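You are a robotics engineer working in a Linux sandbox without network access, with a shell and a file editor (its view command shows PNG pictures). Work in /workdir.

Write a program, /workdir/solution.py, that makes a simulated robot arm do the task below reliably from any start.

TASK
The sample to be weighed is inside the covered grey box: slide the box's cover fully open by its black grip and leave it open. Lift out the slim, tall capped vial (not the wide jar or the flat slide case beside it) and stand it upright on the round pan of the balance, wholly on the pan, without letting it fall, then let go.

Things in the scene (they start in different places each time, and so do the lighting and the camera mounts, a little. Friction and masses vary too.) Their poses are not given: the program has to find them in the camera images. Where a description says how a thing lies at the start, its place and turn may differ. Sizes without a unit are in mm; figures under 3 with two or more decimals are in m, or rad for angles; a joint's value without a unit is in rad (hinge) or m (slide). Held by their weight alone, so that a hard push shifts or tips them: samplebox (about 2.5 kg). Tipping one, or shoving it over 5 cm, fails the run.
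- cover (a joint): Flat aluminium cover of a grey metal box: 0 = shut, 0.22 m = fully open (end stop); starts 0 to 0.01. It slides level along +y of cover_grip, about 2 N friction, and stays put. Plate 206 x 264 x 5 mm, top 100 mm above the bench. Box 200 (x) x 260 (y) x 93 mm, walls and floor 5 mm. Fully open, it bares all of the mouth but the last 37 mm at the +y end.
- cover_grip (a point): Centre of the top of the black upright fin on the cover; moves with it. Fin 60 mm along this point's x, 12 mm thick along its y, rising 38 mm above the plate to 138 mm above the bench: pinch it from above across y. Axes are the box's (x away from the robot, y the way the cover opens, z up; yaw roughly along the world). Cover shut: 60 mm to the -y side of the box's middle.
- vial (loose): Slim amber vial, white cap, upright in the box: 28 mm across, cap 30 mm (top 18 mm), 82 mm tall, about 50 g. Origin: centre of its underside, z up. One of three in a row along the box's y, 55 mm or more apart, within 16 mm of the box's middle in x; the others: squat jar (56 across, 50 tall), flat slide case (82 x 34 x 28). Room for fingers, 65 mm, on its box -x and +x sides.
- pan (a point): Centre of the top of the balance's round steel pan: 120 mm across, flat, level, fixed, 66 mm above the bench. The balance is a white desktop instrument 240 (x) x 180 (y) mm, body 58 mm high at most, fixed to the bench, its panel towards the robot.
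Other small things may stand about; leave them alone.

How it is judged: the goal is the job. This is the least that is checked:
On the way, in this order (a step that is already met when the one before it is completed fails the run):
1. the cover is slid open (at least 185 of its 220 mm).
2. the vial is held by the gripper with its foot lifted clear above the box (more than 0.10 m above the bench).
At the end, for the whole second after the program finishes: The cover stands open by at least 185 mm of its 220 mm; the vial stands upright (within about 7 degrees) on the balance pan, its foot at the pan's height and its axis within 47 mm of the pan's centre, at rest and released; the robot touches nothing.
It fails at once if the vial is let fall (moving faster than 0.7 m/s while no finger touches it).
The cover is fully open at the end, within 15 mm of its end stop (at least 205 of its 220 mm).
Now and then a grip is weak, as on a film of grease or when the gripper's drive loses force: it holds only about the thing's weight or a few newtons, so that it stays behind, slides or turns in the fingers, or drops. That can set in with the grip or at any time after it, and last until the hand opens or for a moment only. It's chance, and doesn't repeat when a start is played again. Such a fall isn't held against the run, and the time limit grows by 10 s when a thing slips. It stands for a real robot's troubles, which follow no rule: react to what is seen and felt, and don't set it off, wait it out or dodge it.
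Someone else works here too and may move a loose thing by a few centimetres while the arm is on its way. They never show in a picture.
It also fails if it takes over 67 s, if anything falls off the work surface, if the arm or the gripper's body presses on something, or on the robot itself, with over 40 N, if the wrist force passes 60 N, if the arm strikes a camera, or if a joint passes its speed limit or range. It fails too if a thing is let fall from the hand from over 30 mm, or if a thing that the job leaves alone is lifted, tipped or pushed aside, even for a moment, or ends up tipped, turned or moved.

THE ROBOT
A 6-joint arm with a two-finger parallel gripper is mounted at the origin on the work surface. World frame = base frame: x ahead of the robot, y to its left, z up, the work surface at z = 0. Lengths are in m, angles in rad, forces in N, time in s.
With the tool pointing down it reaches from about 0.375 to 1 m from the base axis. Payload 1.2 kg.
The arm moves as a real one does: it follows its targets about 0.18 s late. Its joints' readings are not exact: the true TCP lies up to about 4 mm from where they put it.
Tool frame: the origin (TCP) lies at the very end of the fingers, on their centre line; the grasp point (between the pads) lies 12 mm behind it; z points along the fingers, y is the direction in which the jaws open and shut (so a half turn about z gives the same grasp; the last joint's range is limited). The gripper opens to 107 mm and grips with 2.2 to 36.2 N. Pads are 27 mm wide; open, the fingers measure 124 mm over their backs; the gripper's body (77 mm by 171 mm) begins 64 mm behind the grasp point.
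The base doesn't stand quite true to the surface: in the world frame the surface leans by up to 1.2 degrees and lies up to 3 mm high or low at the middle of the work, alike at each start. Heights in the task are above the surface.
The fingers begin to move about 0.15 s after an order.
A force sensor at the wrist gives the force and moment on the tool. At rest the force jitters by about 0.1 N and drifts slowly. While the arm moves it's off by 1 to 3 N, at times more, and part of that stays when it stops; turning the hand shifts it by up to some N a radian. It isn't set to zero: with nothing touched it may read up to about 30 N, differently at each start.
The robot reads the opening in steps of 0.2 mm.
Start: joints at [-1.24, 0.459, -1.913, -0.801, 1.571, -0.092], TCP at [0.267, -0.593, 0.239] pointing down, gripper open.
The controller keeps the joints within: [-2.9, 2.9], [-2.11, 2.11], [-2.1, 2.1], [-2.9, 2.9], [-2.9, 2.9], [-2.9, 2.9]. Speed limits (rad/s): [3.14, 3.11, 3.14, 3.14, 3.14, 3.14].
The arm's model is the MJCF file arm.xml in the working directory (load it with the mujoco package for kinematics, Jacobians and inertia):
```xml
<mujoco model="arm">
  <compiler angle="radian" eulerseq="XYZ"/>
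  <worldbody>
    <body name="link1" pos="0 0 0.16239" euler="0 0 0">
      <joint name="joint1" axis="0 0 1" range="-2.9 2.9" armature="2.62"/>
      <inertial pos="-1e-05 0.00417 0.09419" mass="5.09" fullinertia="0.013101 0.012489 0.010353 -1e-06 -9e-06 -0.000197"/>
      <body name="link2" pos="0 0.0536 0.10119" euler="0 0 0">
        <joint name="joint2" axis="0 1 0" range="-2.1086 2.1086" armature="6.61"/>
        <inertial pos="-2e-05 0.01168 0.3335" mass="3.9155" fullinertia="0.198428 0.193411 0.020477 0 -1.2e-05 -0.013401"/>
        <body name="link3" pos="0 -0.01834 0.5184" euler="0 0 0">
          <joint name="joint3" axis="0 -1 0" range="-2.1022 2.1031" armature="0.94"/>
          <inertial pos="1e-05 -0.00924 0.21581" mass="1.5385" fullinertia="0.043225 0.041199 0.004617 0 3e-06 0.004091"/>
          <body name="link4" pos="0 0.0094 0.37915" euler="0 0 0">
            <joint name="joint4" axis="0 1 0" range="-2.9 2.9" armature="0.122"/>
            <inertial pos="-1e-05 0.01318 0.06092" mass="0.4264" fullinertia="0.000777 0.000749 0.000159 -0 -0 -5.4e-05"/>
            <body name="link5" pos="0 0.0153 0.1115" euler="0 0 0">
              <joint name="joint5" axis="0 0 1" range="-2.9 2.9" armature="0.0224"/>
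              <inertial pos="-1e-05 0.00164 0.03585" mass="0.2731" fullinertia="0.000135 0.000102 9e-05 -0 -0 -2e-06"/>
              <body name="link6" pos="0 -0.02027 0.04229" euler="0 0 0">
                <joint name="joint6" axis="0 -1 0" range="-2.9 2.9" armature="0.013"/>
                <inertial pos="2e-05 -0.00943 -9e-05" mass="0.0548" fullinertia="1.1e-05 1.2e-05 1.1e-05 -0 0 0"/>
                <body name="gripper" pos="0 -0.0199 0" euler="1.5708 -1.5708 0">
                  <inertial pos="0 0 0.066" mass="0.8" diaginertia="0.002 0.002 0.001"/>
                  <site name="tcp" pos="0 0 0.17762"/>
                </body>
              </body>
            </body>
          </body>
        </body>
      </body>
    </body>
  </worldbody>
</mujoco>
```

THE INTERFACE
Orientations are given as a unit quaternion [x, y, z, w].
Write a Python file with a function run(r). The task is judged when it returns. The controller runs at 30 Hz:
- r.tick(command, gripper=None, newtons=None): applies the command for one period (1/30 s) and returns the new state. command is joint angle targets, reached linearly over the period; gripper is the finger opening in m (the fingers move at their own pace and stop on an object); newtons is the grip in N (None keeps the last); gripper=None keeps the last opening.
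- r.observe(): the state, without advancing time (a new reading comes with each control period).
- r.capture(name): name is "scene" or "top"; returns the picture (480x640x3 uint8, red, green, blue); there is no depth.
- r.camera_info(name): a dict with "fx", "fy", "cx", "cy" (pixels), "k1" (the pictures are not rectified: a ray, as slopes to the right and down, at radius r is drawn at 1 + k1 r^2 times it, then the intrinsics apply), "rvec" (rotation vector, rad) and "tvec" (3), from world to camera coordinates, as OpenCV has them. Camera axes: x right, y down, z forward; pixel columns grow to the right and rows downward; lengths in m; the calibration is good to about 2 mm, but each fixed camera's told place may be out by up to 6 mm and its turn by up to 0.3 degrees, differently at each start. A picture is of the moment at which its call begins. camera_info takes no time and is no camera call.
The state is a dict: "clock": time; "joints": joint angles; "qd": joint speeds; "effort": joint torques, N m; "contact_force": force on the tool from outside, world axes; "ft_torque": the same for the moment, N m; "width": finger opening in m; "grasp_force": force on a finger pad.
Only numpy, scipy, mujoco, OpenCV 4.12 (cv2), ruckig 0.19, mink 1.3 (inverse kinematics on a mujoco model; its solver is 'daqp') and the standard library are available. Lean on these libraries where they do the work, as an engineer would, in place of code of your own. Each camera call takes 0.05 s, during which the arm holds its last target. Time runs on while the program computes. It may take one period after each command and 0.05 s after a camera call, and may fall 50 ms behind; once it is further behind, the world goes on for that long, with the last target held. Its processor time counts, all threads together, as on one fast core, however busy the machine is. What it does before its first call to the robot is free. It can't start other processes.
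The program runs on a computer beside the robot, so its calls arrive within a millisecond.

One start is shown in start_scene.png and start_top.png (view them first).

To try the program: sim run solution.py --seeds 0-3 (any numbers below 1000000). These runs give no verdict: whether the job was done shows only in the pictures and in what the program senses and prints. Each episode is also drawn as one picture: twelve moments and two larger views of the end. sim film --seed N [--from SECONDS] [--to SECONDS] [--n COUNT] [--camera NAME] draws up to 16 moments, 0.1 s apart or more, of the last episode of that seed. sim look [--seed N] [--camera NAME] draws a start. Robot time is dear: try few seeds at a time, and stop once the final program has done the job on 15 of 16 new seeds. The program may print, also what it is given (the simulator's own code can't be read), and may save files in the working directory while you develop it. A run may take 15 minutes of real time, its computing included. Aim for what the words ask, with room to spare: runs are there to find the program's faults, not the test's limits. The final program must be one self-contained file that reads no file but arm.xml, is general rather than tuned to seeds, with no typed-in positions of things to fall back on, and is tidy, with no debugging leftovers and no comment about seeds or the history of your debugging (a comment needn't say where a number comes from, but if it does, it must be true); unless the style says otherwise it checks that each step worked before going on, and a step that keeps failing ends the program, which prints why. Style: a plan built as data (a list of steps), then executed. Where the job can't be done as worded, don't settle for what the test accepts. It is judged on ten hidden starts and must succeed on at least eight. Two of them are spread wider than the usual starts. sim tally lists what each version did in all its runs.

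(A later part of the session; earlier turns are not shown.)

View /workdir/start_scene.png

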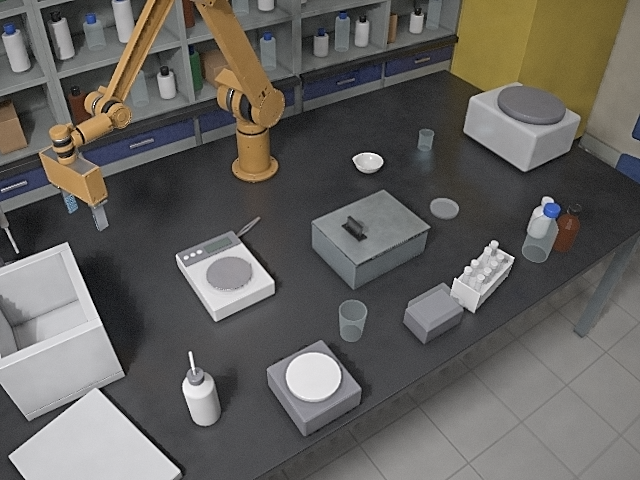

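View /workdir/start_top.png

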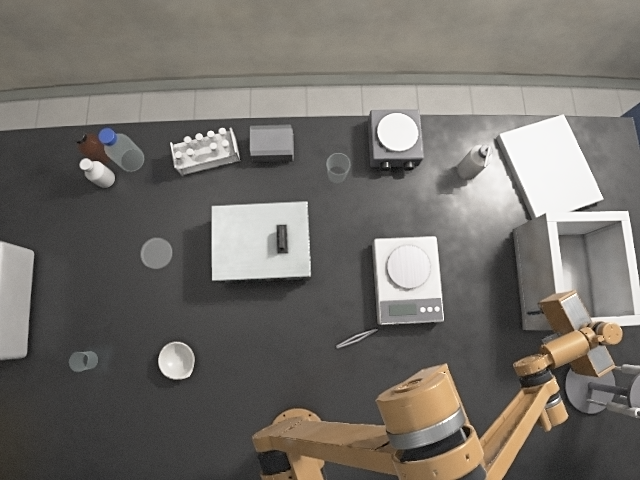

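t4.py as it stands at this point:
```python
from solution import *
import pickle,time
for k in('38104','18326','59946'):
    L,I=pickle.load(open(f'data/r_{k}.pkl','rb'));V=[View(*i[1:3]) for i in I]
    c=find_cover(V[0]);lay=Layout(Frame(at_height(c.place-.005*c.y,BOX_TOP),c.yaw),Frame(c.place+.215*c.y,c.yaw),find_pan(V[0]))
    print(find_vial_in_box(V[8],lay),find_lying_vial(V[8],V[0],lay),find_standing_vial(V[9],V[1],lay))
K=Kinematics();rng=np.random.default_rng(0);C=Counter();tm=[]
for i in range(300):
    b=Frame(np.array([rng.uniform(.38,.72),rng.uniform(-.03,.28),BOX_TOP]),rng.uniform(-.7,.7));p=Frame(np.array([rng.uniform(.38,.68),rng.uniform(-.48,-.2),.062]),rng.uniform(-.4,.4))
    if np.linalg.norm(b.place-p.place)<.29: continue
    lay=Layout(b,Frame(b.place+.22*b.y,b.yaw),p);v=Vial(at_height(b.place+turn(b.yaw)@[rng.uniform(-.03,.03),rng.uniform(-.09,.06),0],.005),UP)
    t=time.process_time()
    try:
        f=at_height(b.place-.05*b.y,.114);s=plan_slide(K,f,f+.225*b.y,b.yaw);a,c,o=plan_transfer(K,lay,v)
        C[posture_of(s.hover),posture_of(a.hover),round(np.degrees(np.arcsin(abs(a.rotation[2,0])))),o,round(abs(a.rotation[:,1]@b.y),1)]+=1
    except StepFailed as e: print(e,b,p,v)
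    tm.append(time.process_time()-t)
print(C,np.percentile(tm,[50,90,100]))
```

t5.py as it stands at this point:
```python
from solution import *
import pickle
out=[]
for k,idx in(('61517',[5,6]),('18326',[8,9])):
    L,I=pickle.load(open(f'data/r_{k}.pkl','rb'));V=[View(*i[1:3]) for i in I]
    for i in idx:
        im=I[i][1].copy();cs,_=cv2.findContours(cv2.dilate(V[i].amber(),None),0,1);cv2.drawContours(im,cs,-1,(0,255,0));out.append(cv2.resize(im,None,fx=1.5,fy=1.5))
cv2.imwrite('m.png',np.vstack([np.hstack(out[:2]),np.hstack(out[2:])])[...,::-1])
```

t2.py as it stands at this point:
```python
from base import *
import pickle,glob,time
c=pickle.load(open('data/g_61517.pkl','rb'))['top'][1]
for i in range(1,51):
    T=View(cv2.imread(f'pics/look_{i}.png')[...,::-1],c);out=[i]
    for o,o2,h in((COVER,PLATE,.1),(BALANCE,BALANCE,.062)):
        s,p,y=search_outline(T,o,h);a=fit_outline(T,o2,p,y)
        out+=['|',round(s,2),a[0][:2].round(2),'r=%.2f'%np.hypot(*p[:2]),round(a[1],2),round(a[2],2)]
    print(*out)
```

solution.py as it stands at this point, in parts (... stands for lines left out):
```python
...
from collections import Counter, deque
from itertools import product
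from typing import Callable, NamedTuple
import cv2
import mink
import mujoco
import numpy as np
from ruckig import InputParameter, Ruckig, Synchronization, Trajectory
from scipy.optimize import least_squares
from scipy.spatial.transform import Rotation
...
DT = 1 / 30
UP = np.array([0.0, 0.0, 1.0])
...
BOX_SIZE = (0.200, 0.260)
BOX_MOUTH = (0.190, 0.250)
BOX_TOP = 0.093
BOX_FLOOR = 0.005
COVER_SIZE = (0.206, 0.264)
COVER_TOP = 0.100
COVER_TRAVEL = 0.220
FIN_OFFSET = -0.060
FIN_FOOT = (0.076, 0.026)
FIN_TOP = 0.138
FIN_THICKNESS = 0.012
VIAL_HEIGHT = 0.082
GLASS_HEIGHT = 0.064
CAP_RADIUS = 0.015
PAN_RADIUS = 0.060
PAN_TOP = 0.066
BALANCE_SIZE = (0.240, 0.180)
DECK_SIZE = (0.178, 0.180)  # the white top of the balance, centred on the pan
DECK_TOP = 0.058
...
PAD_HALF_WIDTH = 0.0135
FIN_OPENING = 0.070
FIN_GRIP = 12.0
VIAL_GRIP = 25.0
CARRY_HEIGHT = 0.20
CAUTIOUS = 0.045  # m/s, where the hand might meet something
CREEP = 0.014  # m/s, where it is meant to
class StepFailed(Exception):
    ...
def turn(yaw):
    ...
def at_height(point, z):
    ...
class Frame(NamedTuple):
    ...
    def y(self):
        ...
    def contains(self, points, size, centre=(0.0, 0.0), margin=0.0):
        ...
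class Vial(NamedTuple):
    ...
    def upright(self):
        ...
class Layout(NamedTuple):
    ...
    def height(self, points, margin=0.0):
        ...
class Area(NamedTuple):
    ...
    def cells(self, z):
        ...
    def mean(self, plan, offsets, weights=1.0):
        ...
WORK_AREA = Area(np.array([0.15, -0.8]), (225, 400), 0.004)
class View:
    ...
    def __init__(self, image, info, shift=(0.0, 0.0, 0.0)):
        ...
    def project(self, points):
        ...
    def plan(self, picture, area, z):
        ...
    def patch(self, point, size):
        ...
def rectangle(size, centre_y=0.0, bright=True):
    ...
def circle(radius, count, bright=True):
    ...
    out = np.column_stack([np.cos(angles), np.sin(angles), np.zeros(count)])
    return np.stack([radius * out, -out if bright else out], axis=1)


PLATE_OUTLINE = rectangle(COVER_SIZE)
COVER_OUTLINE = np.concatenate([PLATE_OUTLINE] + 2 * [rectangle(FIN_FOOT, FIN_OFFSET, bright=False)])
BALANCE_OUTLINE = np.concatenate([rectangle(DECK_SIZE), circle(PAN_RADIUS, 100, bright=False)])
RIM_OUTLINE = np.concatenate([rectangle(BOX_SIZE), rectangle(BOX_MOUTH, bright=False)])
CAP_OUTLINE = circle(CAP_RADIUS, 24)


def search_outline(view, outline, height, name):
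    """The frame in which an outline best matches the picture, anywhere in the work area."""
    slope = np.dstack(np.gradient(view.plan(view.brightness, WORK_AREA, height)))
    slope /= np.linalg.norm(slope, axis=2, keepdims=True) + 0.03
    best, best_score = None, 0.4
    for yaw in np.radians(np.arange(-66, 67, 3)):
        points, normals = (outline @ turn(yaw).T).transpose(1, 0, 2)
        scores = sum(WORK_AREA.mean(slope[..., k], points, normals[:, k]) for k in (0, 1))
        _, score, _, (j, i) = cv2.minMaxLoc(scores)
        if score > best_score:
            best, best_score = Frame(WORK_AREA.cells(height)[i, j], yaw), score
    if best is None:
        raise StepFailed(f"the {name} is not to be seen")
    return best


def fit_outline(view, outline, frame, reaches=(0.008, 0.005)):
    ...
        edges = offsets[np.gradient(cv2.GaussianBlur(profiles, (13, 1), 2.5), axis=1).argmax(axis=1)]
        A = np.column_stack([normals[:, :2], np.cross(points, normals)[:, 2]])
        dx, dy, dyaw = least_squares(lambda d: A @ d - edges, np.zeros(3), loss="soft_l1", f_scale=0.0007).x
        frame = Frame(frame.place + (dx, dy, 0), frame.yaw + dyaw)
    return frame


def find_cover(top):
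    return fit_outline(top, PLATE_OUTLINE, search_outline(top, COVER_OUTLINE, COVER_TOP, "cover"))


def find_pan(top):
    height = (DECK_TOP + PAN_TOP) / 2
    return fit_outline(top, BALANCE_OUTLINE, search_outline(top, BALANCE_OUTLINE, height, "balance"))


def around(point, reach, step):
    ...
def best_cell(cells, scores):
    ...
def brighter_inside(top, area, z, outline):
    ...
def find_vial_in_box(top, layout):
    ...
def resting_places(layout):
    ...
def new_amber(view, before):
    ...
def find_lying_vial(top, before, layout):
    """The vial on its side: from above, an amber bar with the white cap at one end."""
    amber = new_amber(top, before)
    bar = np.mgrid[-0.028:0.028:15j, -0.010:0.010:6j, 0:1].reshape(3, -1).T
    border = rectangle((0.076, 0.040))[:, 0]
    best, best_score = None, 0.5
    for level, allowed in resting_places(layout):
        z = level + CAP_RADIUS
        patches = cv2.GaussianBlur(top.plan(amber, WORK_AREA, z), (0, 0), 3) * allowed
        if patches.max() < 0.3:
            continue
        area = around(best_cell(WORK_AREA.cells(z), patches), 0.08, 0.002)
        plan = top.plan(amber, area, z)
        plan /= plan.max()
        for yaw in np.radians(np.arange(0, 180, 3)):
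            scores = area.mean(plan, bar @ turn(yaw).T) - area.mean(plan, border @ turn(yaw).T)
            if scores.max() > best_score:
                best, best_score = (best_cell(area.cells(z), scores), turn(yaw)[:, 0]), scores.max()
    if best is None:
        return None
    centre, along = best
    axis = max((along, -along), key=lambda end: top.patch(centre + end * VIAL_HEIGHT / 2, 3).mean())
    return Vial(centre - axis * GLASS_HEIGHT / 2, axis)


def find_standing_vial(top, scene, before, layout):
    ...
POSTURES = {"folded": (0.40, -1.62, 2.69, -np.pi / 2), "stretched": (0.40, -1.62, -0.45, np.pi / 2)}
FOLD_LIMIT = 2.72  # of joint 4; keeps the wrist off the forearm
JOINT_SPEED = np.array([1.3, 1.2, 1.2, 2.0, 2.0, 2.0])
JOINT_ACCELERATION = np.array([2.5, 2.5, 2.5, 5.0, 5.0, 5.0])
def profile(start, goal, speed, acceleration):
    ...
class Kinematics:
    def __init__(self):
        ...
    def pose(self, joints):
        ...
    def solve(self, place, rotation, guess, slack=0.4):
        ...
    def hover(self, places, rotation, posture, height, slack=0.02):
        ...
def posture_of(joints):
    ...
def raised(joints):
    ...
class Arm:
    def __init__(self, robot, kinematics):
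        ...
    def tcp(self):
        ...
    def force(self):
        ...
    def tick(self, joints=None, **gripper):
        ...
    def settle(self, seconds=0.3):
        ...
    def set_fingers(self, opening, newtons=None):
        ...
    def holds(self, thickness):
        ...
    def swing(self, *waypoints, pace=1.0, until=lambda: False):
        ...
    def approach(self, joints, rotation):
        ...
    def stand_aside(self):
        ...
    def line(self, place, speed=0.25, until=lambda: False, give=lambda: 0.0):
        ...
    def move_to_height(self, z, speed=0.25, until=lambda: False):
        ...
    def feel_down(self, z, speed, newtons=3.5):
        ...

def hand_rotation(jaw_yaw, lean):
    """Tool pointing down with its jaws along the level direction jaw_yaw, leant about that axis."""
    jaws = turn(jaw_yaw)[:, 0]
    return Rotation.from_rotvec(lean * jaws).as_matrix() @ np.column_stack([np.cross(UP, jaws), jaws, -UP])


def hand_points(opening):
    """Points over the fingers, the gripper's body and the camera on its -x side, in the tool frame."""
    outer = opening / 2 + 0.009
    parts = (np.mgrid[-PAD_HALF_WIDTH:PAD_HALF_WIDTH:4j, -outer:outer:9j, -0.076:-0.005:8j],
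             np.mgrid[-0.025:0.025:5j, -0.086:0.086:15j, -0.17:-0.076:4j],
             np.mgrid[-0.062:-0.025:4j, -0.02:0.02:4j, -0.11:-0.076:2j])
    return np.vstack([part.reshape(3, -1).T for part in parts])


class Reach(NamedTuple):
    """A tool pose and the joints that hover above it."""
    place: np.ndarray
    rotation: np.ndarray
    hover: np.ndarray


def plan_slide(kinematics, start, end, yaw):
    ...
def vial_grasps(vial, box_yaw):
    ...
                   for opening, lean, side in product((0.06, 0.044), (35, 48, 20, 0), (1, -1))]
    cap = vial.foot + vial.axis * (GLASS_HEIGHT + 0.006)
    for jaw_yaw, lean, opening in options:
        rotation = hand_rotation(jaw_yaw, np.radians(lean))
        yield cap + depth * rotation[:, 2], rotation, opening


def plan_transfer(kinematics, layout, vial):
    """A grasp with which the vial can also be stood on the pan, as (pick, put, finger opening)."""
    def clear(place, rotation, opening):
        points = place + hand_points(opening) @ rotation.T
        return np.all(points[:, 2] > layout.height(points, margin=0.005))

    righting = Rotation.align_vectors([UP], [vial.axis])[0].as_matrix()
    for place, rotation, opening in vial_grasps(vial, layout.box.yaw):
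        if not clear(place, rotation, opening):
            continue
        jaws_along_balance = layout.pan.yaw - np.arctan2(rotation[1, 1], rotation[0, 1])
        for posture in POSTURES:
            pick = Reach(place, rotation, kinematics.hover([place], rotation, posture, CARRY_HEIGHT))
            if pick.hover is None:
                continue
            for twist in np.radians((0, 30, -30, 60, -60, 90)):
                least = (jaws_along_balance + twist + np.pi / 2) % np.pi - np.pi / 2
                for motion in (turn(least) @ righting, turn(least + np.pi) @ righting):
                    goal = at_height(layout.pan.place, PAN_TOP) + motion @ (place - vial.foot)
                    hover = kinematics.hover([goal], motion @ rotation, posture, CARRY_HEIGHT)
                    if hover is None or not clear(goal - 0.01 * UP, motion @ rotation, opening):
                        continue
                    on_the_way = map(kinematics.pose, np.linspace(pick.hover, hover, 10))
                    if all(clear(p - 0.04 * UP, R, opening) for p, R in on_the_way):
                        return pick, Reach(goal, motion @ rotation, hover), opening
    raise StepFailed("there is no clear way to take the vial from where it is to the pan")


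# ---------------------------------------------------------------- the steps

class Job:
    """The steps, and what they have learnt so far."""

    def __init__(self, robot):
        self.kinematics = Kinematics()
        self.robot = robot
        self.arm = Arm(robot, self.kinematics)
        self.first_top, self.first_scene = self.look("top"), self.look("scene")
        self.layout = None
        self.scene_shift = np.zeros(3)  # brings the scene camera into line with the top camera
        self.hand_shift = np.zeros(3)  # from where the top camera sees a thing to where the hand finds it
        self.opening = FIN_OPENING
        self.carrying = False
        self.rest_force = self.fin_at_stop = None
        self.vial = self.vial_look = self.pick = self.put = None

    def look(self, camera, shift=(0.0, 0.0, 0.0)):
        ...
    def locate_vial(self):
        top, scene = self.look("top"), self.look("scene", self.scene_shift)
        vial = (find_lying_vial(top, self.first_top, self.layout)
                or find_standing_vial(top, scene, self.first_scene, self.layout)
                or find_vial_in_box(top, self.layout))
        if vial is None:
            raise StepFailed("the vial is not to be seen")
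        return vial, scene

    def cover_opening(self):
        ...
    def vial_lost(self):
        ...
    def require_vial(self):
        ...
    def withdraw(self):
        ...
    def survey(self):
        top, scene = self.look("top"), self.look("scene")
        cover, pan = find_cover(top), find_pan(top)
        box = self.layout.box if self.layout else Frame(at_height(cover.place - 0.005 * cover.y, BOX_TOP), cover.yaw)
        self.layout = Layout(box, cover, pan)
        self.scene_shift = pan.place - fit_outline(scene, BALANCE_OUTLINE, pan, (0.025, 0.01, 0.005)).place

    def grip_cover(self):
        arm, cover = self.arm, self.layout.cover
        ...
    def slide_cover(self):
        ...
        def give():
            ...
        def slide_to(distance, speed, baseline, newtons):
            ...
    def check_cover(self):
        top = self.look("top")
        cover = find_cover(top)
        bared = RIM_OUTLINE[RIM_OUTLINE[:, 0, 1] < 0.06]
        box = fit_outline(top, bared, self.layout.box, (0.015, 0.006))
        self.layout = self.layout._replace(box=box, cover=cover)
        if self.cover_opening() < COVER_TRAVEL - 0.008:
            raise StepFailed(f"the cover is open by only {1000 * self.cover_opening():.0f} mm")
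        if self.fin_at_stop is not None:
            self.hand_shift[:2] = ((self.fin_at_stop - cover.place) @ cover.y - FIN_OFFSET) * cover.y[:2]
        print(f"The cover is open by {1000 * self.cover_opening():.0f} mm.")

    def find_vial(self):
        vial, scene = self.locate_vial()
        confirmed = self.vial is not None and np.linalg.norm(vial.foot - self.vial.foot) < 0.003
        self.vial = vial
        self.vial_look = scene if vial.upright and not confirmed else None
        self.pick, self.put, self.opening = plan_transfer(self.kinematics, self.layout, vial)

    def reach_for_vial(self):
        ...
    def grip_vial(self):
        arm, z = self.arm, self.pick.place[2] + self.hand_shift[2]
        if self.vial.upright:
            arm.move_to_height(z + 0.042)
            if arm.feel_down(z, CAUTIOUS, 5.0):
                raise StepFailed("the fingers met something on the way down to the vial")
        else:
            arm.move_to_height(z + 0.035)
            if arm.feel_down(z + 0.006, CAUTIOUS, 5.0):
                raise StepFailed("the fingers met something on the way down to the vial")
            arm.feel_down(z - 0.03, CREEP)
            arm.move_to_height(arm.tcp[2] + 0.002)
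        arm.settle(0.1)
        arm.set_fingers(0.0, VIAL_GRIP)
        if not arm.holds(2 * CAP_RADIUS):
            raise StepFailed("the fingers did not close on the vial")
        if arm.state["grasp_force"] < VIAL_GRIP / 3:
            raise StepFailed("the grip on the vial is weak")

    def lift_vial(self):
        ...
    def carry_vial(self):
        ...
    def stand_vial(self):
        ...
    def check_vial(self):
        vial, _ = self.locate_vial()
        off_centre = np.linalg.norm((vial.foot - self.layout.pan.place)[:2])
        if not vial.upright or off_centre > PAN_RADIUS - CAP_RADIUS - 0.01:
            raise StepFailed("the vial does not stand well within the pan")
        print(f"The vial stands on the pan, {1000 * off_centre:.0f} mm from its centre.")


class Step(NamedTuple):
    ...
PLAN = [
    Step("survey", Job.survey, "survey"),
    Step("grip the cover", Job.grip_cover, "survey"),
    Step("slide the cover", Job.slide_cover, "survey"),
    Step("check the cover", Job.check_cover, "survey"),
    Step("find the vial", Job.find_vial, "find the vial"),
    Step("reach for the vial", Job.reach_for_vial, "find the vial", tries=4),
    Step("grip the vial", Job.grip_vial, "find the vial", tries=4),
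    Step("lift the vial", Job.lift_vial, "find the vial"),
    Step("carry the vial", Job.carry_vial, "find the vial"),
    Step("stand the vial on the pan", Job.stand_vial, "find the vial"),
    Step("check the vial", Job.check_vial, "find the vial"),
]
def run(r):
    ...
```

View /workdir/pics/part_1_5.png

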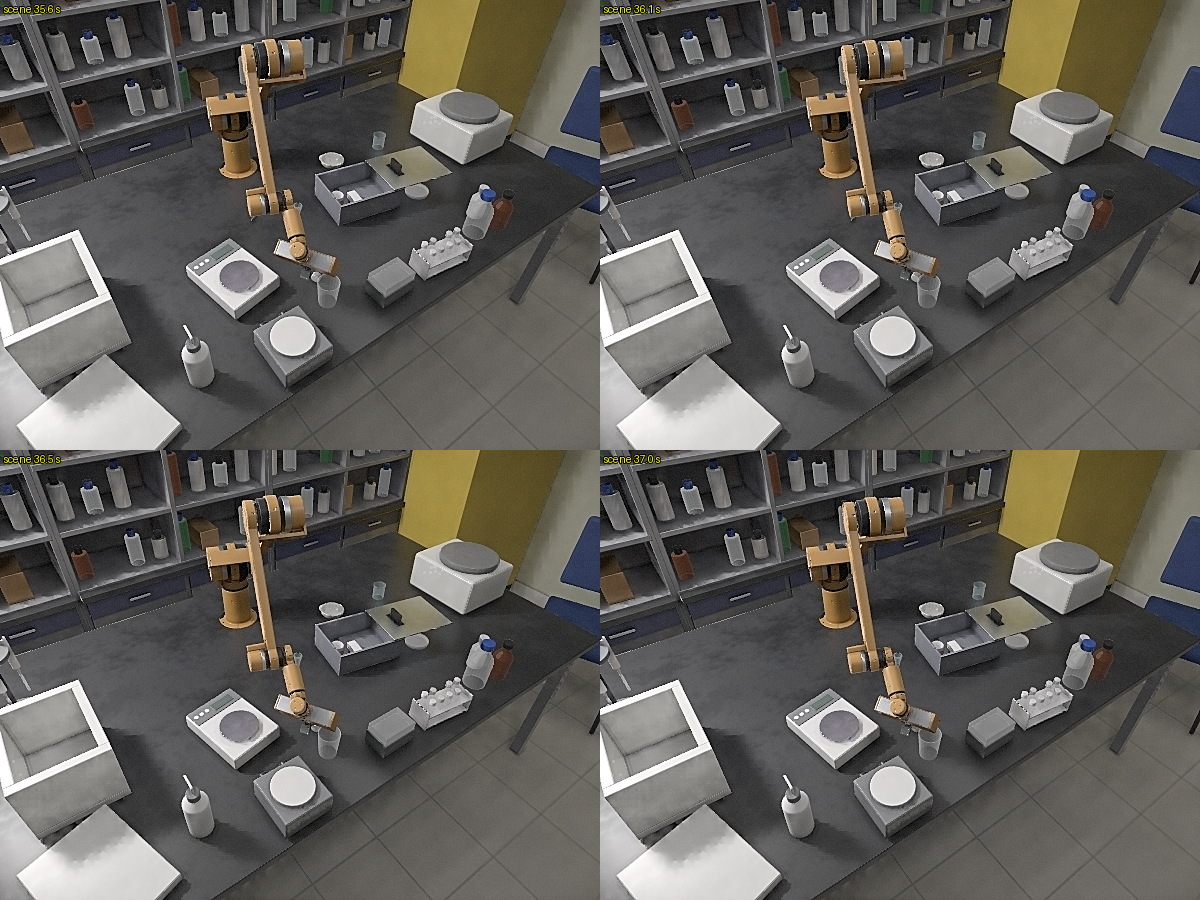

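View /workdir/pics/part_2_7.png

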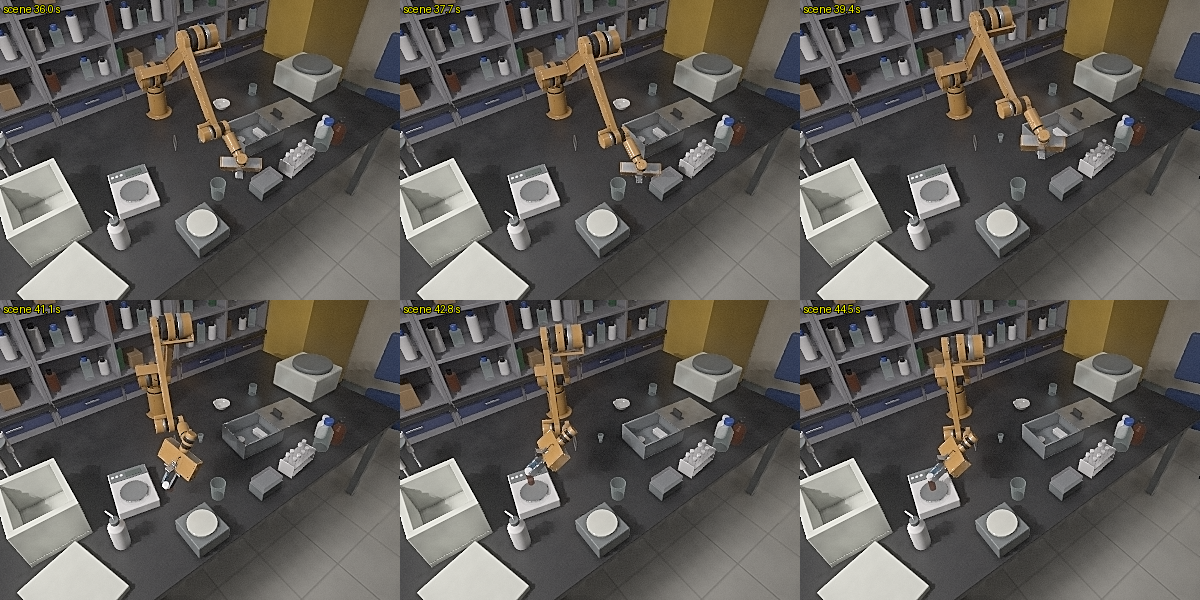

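```bash
cd /workdir; cat > ed.py <<'E'
s=open('solution.py').read()
def rep(a,b):
    global s
    assert s.count(a)==1,a
    s=s.replace(a,b)
def between(a,b,new):
    global s
    s=s[:s.index(a)]+new+s[s.index(b):]
def save(): open('solution.py','w').write(s)
E
python - <<'E'
from ed import *
rep('''def find_cover(top):''','''def clutter_counter(views):
    """A function that counts the points that lie on or near something in every one of the views."""
    masks = []
    for view in views:
        slope = np.hypot(*np.gradient(cv2.GaussianBlur(view.brightness, (0, 0), 1.2)))
        things = cv2.morphologyEx(np.uint8(slope > 0.04), cv2.MORPH_CLOSE, np.ones((15, 15), np.uint8))
        masks.append(cv2.dilate(things, np.ones((5, 5), np.uint8)))

    def count(points):
        return np.all([cv2.remap(mask, view.project(points[None]), None, cv2.INTER_NEAREST)
                       for view, mask in zip(views, masks)], axis=0).sum()
    return count


def find_cover(top):''')
rep('best, best_score = None, 0.5\n','best, best_score = None, 0.56\n')
between('def hand_points','class Reach','''def hand_points(place, rotation, opening):
    """Points over the fingers, the gripper's body, the camera on its -x side and the wrist."""
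    outer = opening / 2 + 0.009
    parts = (np.mgrid[-PAD_HALF_WIDTH:PAD_HALF_WIDTH:4j, -outer:outer:9j, -0.076:-0.005:8j],
             np.mgrid[-0.025:0.025:5j, -0.086:0.086:15j, -0.17:-0.076:4j],
             np.mgrid[-0.062:-0.025:4j, -0.02:0.02:4j, -0.11:-0.076:2j],
             np.mgrid[-0.03:0.03:3j, -0.03:0.03:3j, -0.26:-0.19:4j])
    return place + np.vstack([part.reshape(3, -1).T for part in parts]) @ rotation.T


''')
between('def plan_transfer','# ---------------------------------------------------------------- the steps','''def pan_poses(pan, vial, place, rotation):
    """Tool poses that stand the grasped vial on the pan; first those with the jaws along the balance."""
    righting = Rotation.align_vectors([UP], [vial.axis])[0].as_matrix()
    to_balance = pan.yaw - np.arctan2(rotation[1, 1], rotation[0, 1])
    for twist, half_turn in product(np.radians((0, 30, -30, 60, -60, 90)), (0, np.pi)):
        least = (to_balance + twist + np.pi / 2) % np.pi - np.pi / 2
        motion = turn(least + half_turn) @ righting
        yield at_height(pan.place, PAN_TOP) + motion @ (place - vial.foot), motion @ rotation


def plan_transfer(kinematics, layout, vial, grasps, clutter):
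    """One of grasps with which the vial can also be stood on the pan, as (pick, put, finger opening)."""
    def clear(*hand):
        points = hand_points(*hand)
        return np.all(points[:, 2] > layout.height(points, margin=0.005))

    def crowding(*hand):
        # Only for a fallen vial does the hand lean out low among the other things on the bench.
        return 0 if vial.upright else clutter(hand_points(*hand))

    for place, rotation, opening in sorted(grasps, key=lambda grasp: crowding(*grasp)):
        if not clear(place, rotation, opening):
            continue
        goals = sorted(pan_poses(layout.pan, vial, place, rotation), key=lambda pose: crowding(*pose, opening))
        for posture in POSTURES:
            pick = Reach(place, rotation, kinematics.hover([place], rotation, posture, CARRY_HEIGHT))
            if pick.hover is None:
                continue
            for goal, goal_rotation in goals:
                put = Reach(goal, goal_rotation, kinematics.hover([goal], goal_rotation, posture, CARRY_HEIGHT))
                if put.hover is None or not clear(goal - 0.01 * UP, goal_rotation, opening):
                    continue
                on_the_way = map(kinematics.pose, np.linspace(pick.hover, put.hover, 10))
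                if all(clear(tcp - 0.04 * UP, tool, opening) for tcp, tool in on_the_way):
                    return pick, put, opening
    raise StepFailed("there is no clear way to take the vial from where it is to the pan")


''')
rep('''        self.pick, self.put, self.opening = plan_transfer(self.kinematics, self.layout, vial)
''','''        if not confirmed:
            self.blocked = []
        grasps = [grasp for grasp in vial_grasps(vial, self.layout.box.yaw)
                  if not any(np.allclose(grasp[1], rotation, atol=0.1) for rotation in self.blocked)]
        self.pick, self.put, self.opening = plan_transfer(self.kinematics, self.layout, vial, grasps, self.clutter)
''')
rep('''        self.rest_force = self.fin_at_stop = None
''','''        self.blocked = []  # tool rotations with which the hand met something above the vial
        self.rest_force = self.fin_at_stop = self.clutter = None
''')
rep('''0.005)).place

''','''0.005)).place
        self.clutter = clutter_counter([top, self.look("scene", self.scene_shift)])

''')
between('        if self.vial.upright:\n            arm.move','            arm.feel_down(z - 0.03','''        arm.move_to_height(z + 0.042)
        if arm.feel_down(z if self.vial.upright else z + 0.006, CAUTIOUS, 5.0):
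            self.blocked.append(self.pick.rotation)
            raise StepFailed("the hand met something on the way down to the vial")
        if not self.vial.upright:
''')
rep('''        vial = (find_lying_vial(top, self.first_top, self.layout)
                or find_standing_vial(top, scene, self.first_scene, self.layout)
                or find_vial_in_box(top, self.layout))''','''        vial = None
        if self.vial is not None:  # once the hand has gone for it, it may be anywhere
            vial = (find_lying_vial(top, self.first_top, self.layout)
                    or find_standing_vial(top, scene, self.first_scene, self.layout))
        vial = vial or find_vial_in_box(top, self.layout)''')
save()
E
cat > t7.py <<'E'
from solution import *
import pickle,time
K=Kinematics()
for k in('15840','107060','38104'):
    L,I=pickle.load(open(f'data/r_{k}.pkl','rb'));V=[View(*i[1:3]) for i in I]
    pan=find_pan(V[0]);sh=pan.place-fit_outline(V[1],BALANCE_OUTLINE,pan,(.025,.01,.005)).place
    c=find_cover(V[4]);lay=Layout(Frame(at_height(c.place-.22*c.y,BOX_TOP),c.yaw),c,pan)
    cl=clutter_counter([V[0],View(*I[1][1:3],sh)]);v=find_lying_vial(V[8],V[0],lay);G=list(vial_grasps(v,0))
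    print([int(cl(hand_points(*g))) for g in G]);t=time.process_time();a,b,o=plan_transfer(K,lay,v,G,cl)
    print(a.rotation[:,2].round(2),b.rotation[:,2].round(2),a.hover.round(2),b.hover.round(2),cl(hand_points(b.place,b.rotation,o)),time.process_time()-t)
    rng=np.random.default_rng(0)
    for name in('box','bench','pan'):
        C=Counter();tm=0
        for i in range(25):
            ax=turn(rng.uniform(0,6.28))[:,0]
            p={'box':lay.box.place+turn(c.yaw)@[rng.uniform(-.05,.05),rng.uniform(-.08,.04),0],'bench':(lay.box.place+pan.place)/2+rng.uniform(-.08,.08,3),'pan':pan.place+rng.uniform(-.03,.03,3)}[name]
            v=Vial(at_height(p,lay.height(p)+.015)-.041*ax,ax);t=time.process_time()
            try: a,b,o=plan_transfer(K,lay,v,list(vial_grasps(v,0)),cl);C[round(np.degrees(np.arcsin(abs(a.rotation[2,0]))))]+=1
            except StepFailed: C['no']+=1
            tm=max(tm,time.process_time()-t)
        print(' ',name,dict(C),round(tm,2))
E
python t7.py; cat solution.py rec.py > dev.py; sim run dev.py --seeds 10-15
```

```text
[134, 133, 183, 184, 64, 61, 7, 5, 125, 124, 174, 175, 55, 52, 7, 5]
[ 0.  0. -1.] [ 0.19 -0.98  0.  ] [-0.23  0.99 -0.87  2.7  -1.58  0.82] [-0.3   0.67 -1.88  0.59 -0.49 -0.  ] 65 0.12866715100000015
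  box {'no': 13, 0: 11, 20: 1} 0.09
  bench {20: 7, 0: 9, 'no': 4, 35: 4, 48: 1} 0.07
  pan {0: 9, 20: 7, 48: 7, 35: 2} 0.1
[28, 32, 66, 66, 35, 37, 87, 87, 28, 32, 66, 66, 35, 37, 87, 87]
[-0.43  0.38 -0.82] [-0.16 -0.8  -0.57] [-0.16  0.72 -1.39 -0.01  1.89 -2.66] [-0.53  0.8  -2.06 -1.73  0.68 -2.11] 105 0.024077053999999265
  box {'no': 13, 0: 12} 0.08
  bench {35: 11, 0: 6, 20: 8} 0.08
  pan {0: 18, 20: 2, 35: 2, 48: 3} 0.11
[28, 14, 105, 85, 14, 9, 47, 47, 28, 14, 105, 85, 14, 9, 47, 47]
[-0.3   0.17 -0.94] [-0.55 -0.76 -0.34] [-0.13  0.63 -1.59 -0.33  1.7   0.37] [-0.39  0.73 -1.71 -0.3   0.42  2.19] 102 0.02296973700000038
  box {0: 16, 'no': 9} 0.11
  bench {35: 8, 0: 9, 20: 7, 'no': 1} 0.1
  pan {0: 14, 20: 3, 48: 5, 35: 3} 0.08
seed 10: ran (34.61 s, 1.19 s of it while the program computed)
  peaks (forces smoothed over 0.04 s; joint_speed as a share of its limit): {'wrist_N': 9.63, 'joint_speed': 0.64}
  printed:
    The cover is open by 220 mm.
     shift [0.7 5.6 1.4] scene [-10.  -1.   0.] boxmoved [-0.5 -0.2  0. ] -0.0
     vial [0.607 0.055 0.005] [0. 0. 1.] inbox [ 0.013 -0.012] pan [ 0.4  -0.31  0.06] lean [0. 0.] folded 0.075
    The vial stands on the pan, 4 mm from its centre.
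     log 91794 survey@0.0 grip_cover@0.0 [True 21.4] slide_cover@8.9 check_cover@17.9 find_vial@17.9 reach_for_vial@17.9 ncc1.00 grip_vial@21.5 lift_vial@24.4 carry_vial@25.6 stand_vial@27.3 [True 69.3] check_vial@33.1
seed 11: ran (34.98 s, 1.33 s of it while the program computed)
  peaks (forces smoothed over 0.04 s; joint_speed as a share of its limit): {'wrist_N': 11.03, 'joint_speed': 0.64}
  printed:
    The cover is open by 231 mm.
     shift [3.6 6.5 2.8] scene [-7. 11.  0.] boxmoved [ 0.  -8.3  0. ] 0.004
     vial [0.462 0.09  0.005] [0. 0. 1.] inbox [ 0.012 -0.078] pan [ 0.45 -0.21  0.06] lean [0. 0.] folded 0.075
    The vial stands on the pan, 6 mm from its centre.
     log 83872 survey@0.0 grip_cover@0.0 [True 22.8] slide_cover@8.7 check_cover@18.2 find_vial@18.2 reach_for_vial@18.2 ncc0.99 grip_vial@21.7 lift_vial@24.6 carry_vial@25.8 stand_vial@27.3 [True 67.5] check_vial@33.5
seed 12: ran (37.79 s, 1.27 s of it while the program computed)
  peaks (forces smoothed over 0.04 s; joint_speed as a share of its limit): {'wrist_N': 9.18, 'joint_speed': 0.64}
  printed:
    The cover is open by 218 mm.
     shift [0.2 1.6 0.5] scene [-18.  10.   0.] boxmoved [-1.1  2.8  0. ] -0.006
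     vial [0.581 0.167 0.005] [0. 0. 1.] inbox [ 0.012 -0.018] pan [ 0.6  -0.36  0.06] lean [8. 8.] folded 0.075
    The vial stands on the pan, 5 mm from its centre.
     log 28697 survey@0.0 grip_cover@0.0 [True 22.9] slide_cover@8.7 check_cover@17.8 find_vial@17.8 reach_for_vial@17.8 ncc0.98 grip_vial@21.5 lift_vial@24.4 carry_vial@25.6 stand_vial@29.7 [True 66.5] check_vial@36.3
seed 13: ran (35.51 s, 1.52 s of it while the program computed)
  peaks (forces smoothed over 0.04 s; joint_speed as a share of its limit): {'wrist_N': 9.97, 'joint_speed': 0.64}
  printed:
    The cover is open by 222 mm.
     shift [-0.2 -1.3  2. ] scene [-2.  7.  0.] boxmoved [-0.7  2.3  0. ] 0.002
     vial [0.542 0.028 0.005] [0. 0. 1.] inbox [ 0.013 -0.082] pan [ 0.61 -0.37  0.06] lean [8. 8.] folded 0.075
    The vial stands on the pan, 6 mm from its centre.
     log 55817 survey@0.0 grip_cover@0.0 [True 22.0] slide_cover@8.8 check_cover@17.7 find_vial@17.7 reach_for_vial@17.7 ncc0.99 grip_vial@21.5 lift_vial@24.4 carry_vial@25.6 stand_vial@27.4 [True 66.3] check_vial@34.0
seed 14: ran (57.93 s, 3.45 s of it while the program computed)
  peaks (forces smoothed over 0.04 s; joint_speed as a share of its limit): {'wrist_N': 8.03, 'joint_speed': 0.64}
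  printed:
    Step 'check the cover' failed at 17.2 s: the cover is open by only -4 mm.
    Step 'grip the cover' failed at 27.4 s: the fingers did not close on the cover's grip.
    Step 'grip the cover' failed at 40.0 s: the fingers did not close on the cover's grip.
    Step 'grip the cover' failed at 52.7 s: the fingers did not close on the cover's grip.
    Giving up: 'grip the cover' has failed 3 times.
     log 82651 survey@0.0 grip_cover@0.0 [True 24.1] slide_cover@8.6 check_cover@17.2 survey@18.4 grip_cover@18.4 [True 8.7] survey@31.3 grip_cover@31.3 [True 8.6] survey@43.9 grip_cover@43.9 [True 8.6]
seed 15: ran (34.83 s, 1.22 s of it while the program computed)
  peaks (forces smoothed over 0.04 s; joint_speed as a share of its limit): {'wrist_N': 11.55, 'joint_speed': 0.64}
  printed:
    The cover is open by 220 mm.
     shift [-0.1 -1.1  2.8] scene [-9.  7.  0.] boxmoved [-0.8 -0.8  0. ] -0.0
     vial [0.456 0.217 0.005] [0. 0. 1.] inbox [ 0.015 -0.012] pan [ 0.55 -0.28  0.06] lean [0. 0.] folded 0.075
    The vial stands on the pan, 6 mm from its centre.
     log 68317 survey@0.0 grip_cover@0.0 [True 22.8] slide_cover@8.6 check_cover@17.2 find_vial@17.2 reach_for_vial@17.2 ncc0.97 grip_vial@21.0 lift_vial@23.9 carry_vial@25.1 stand_vial@26.9 [True 66.9] check_vial@33.4
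seed 10 drawn, picture: /workdir/pics/film_24_10.png
seed 11 drawn, picture: /workdir/pics/film_24_11.png
seed 12 drawn, picture: /workdir/pics/film_24_12.png
seed 13 drawn, picture: /workdir/pics/film_24_13.png
seed 14 drawn, picture: /workdir/pics/film_24_14.png
seed 15 drawn, picture: /workdir/pics/film_24_15.png
6 run
```

```bash
cd /workdir; cat > t8.py <<'E'
from solution import *
import pickle
out=[]
for k in('82651','83872'):
    L,I=pickle.load(open(f'data/r_{k}.pkl','rb'));V=[View(*i[1:3]) for i in I];v=V[5];assert I[5][0]=='top'
    c0=find_cover(V[0]);c=find_cover(v);bared=RIM_OUTLINE[RIM_OUTLINE[:,0,1]<.06]
    b=fit_outline(v,bared,Frame(at_height(c0.place-.005*c0.y,BOX_TOP),c0.yaw),(.015,.006))
    Z=4;im=cv2.resize(I[5][1],None,fx=Z,fy=Z,interpolation=cv2.INTER_CUBIC)
    for o,f,col in((COVER_OUTLINE,c,(255,0,0)),(bared,b,(0,255,0))):
        for p in v.project(f.place+o[::4,0]@turn(f.yaw).T): cv2.circle(im,tuple(((p+.5)*Z).astype(int)),1,col,-1)
    out.append(im[80*Z:330*Z,60*Z:500*Z])
cv2.imwrite('m.png',np.vstack(out)[...,::-1])
E
python t8.py
```

View /workdir/m.png

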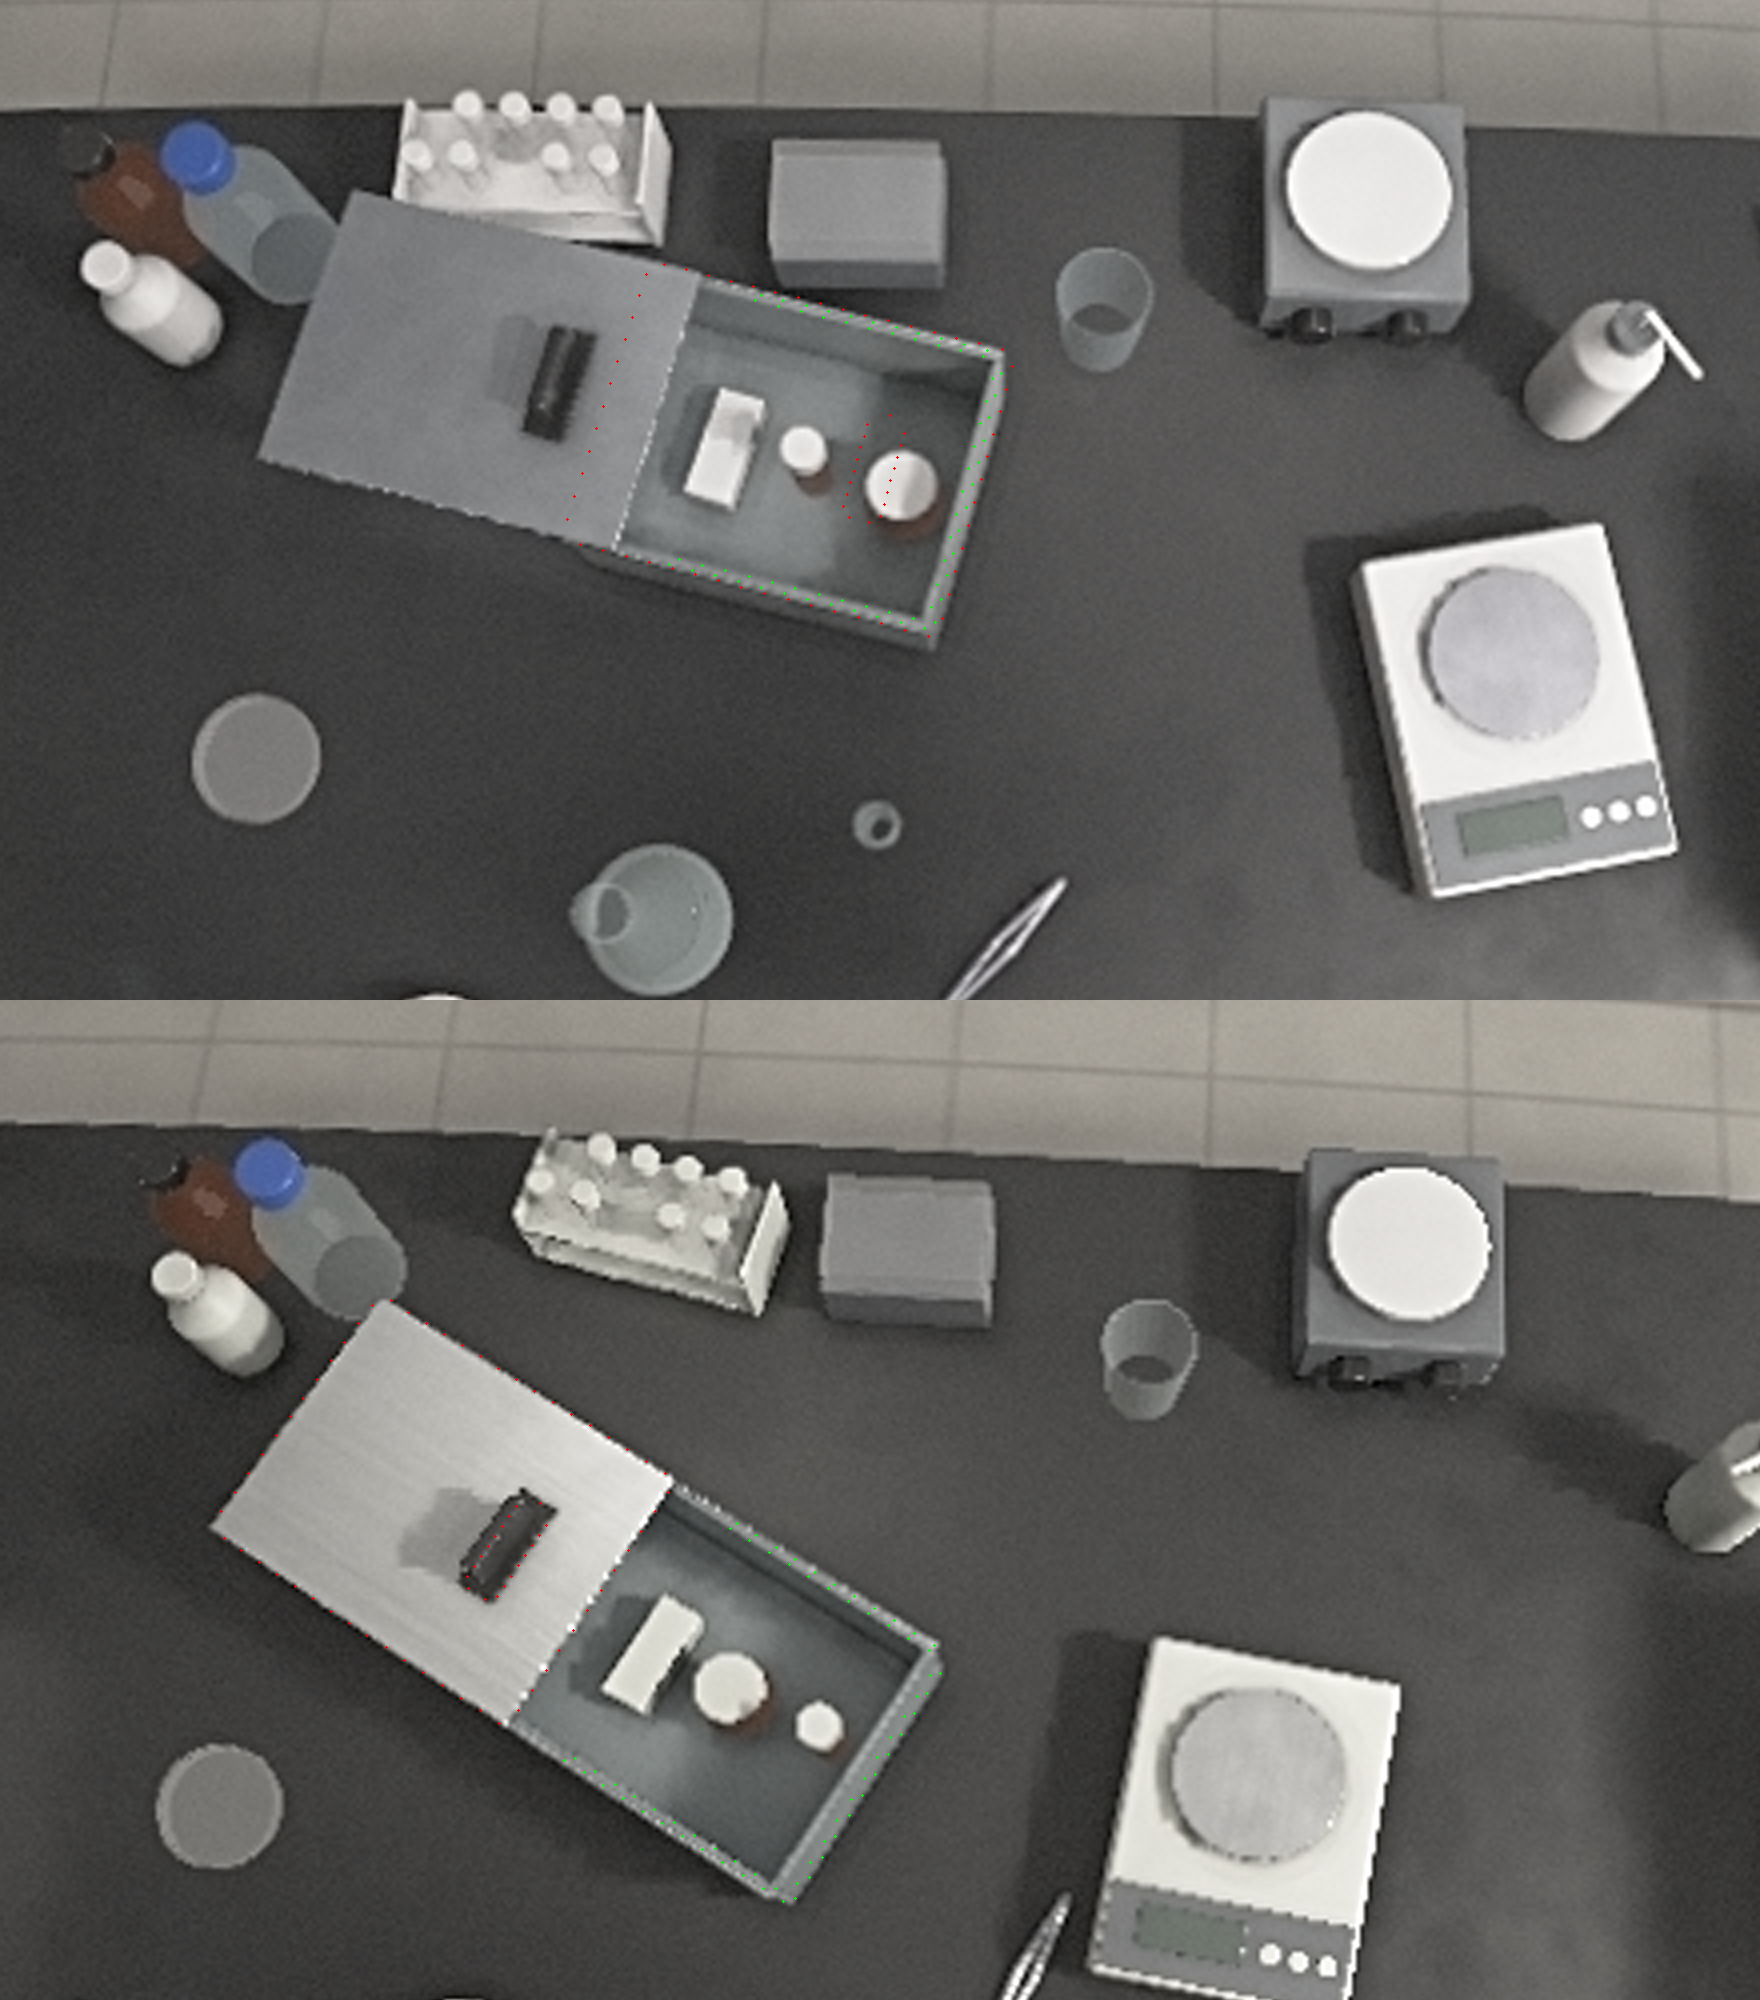

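```bash
cd /workdir; python - <<'E'
from ed import *
rep('''def search_outline(view, outline, height, name):
    """The frame in which an outline best matches the picture, anywhere in the work area."""
    slope = np.dstack(np.gradient(view.plan(view.brightness, WORK_AREA, height)))
''','''def search_outline(view, outline, height, name, weight=lambda plan, yaw: 1.0):
    """The frame in which an outline best matches the picture, anywhere in the work area."""
    plan = view.plan(view.brightness, WORK_AREA, height)
    slope = np.dstack(np.gradient(plan))
''')
rep("        scores = sum(WORK_AREA","        scores = weight(plan, yaw) * sum(WORK_AREA")
rep('best, best_score = None, 0.4\n','best, best_score = None, 0.35\n')
rep('''    return fit_outline(top, PLATE_OUTLINE, search_outline(top, COVER_OUTLINE, COVER_TOP, "cover"))
''','''    """The cover: a plate with the black fin on it, which tells it from the open box of the same size."""
    fin, beside = (rectangle(size, FIN_OFFSET)[:, 0] for size in ((0.056, 0.012), (0.14, 0.11)))

    def fin_shows(plan, yaw):
        contrast = WORK_AREA.mean(plan, beside @ turn(yaw).T) - WORK_AREA.mean(plan, fin @ turn(yaw).T)
        return np.clip(contrast / 0.6, 0, 1)

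    return fit_outline(top, PLATE_OUTLINE, search_outline(top, COVER_OUTLINE, COVER_TOP, "cover", fin_shows))
''')
rep("RIM_OUTLINE = np.concatenate([rectangle(BOX_SIZE), rectangle(BOX_MOUTH, bright=False)])","MOUTH_OUTLINE = rectangle(BOX_MOUTH, bright=False)")
rep('''def find_pan(top):''','''def find_box(top, guess, cover):
    """The opened box: in line with its cover, as far along as the rim of its bared end shows."""
    bared = MOUTH_OUTLINE[MOUTH_OUTLINE[:, 0, 1] < 0.06]
    opening = (cover.place - fit_outline(top, bared, guess, (0.015, 0.006)).place) @ cover.y
    return Frame(at_height(cover.place - opening * cover.y, BOX_TOP), cover.yaw)


def find_pan(top):''')
between("        bared = RIM_OUTLINE","        if self.cover_opening() <","        self.layout = self.layout._replace(box=find_box(top, self.layout.box, cover), cover=cover)\n")
rep("COVER_TRAVEL - 0.008","COVER_TRAVEL - 0.009")
rep('''        self.clutter = clutter_counter([top, self.look("scene", self.scene_shift)])
''','')
rep(" = self.clutter = None"," = None")
rep("        return vial, scene\n","        return vial, top, scene\n")
rep("vial, scene = self.locate","vial, top, scene = self.locate")
rep("vial, _ = self.locate_vial()","vial = self.locate_vial()[0]")
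rep('''        self.pick, self.put, self.opening = plan_transfer(self.kinematics, self.layout, vial, grasps, self.clutter)''','''        clutter = clutter_counter([top, scene])
        self.pick, self.put, self.opening = plan_transfer(self.kinematics, self.layout, vial, grasps, clutter)''')
rep('''                if put.hover is None or not clear(goal - 0.01 * UP, goal_rotation, opening):
                    continue
''','''                if put.hover is None or abs(put.hover[5] - pick.hover[5]) > 2.5:
                    continue
                if not clear(goal - 0.01 * UP, goal_rotation, opening):
                    continue
''')
save()
E
cat > t9.py <<'E'
import pickle,glob
exec(open('solution.py').read().replace("    if best is None:\n        raise","    print('%.2f'%best_score,end=' ')\n    if best is None:\n        raise"))
for f in sorted(glob.glob('data/r_*')):
    L,I=pickle.load(open(f,'rb'));V=[View(*i[1:3]) for i in I if i[0]=='top']
    c0=find_cover(V[0]);c=find_cover(V[2]);b=find_box(V[2],Frame(at_height(c0.place-.005*c0.y,BOX_TOP),c0.yaw),c)
    print(f,round((c.place-b.place)@c.y*1e3,1),((c.place-c0.place)@turn(c0.yaw)*1e3).round(1),round(c.yaw-c0.yaw,3))
for i in range(1,51): find_cover(View(cv2.imread(f'pics/look_{i}.png')[...,::-1],I[0][2]))
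E
python t9.py; echo; sed -i '3,6d' t4.py; python t4.py | cut -c1-900; python t7.py | grep '^ '
```

```text
0.88 0.83 data/r_107060.pkl 218.1 [2.000e-01 2.163e+02 0.000e+00] -0.001
0.88 0.83 data/r_15840.pkl 217.9 [1.000e-01 2.186e+02 0.000e+00] -0.002
0.86 0.88 data/r_18326.pkl 219.5 [  0.  213.7   0. ] -0.004
0.91 0.87 data/r_28697.pkl 217.9 [  0.8 216.1   0. ] -0.005
0.88 0.89 data/r_38104.pkl 220.0 [  0.4 218.    0. ] -0.003
0.87 0.87 data/r_55817.pkl 219.8 [  0.5 219.6   0. ] -0.004
0.90 0.88 data/r_59946.pkl 219.5 [  0.3 219.1   0. ] -0.002
0.89 0.86 data/r_61517.pkl 220.1 [  0.4 212.3   0. ] -0.002
0.86 0.86 data/r_68317.pkl 219.8 [  0.4 214.3   0. ] -0.007
0.87 0.58 data/r_82651.pkl 218.0 [  0.3 212.    0. ] -0.004
0.88 0.82 data/r_83872.pkl 217.8 [ -0.  217.2   0. ] -0.003
0.88 0.88 data/r_91794.pkl 218.5 [  0.6 214.4   0. ] -0.003
0.88 0.85 0.90 0.89 0.89 0.88 0.88 0.90 0.87 0.88 0.86 0.90 0.88 0.86 0.86 0.89 0.88 0.89 0.88 0.87 0.86 0.89 0.89 0.90 0.88 0.88 0.89 0.87 0.89 0.86 0.85 0.90 0.87 0.87 0.87 0.85 0.90 0.87 0.88 0.89 0.88 0.86 0.88 0.90 0.89 0.88 0.90 0.86 0.86 0.88 
  box {'no': 14, 0: 10, 20: 1} 0.08
  bench {20: 7, 0: 9, 'no': 4, 35: 4, 48: 1} 0.06
  pan {0: 9, 20: 7, 48: 7, 35: 2} 0.1
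  box {'no': 14, 0: 11} 0.1
  bench {35: 11, 0: 6, 20: 8} 0.07
  pan {0: 16, 20: 3, 48: 4, 35: 2} 0.11
  box {'no': 11, 0: 14} 0.08
  bench {35: 8, 0: 9, 20: 7, 'no': 1} 0.09
  pan {0: 13, 20: 4, 48: 5, 35: 3} 0.22
Traceback (most recent call last):
  File "/workdir/t4.py", line 10, in <module>
    f=at_height(b.place-.05*b.y,.114);s=plan_slide(K,f,f+.225*b.y,b.yaw);a,c,o=plan_transfer(K,lay,v)
                                                                               ~~~~~~~~~~~~~^^^^^^^^^
TypeError: plan_transfer() missing 2 required positional arguments: 'grasps' and 'clutter'
```

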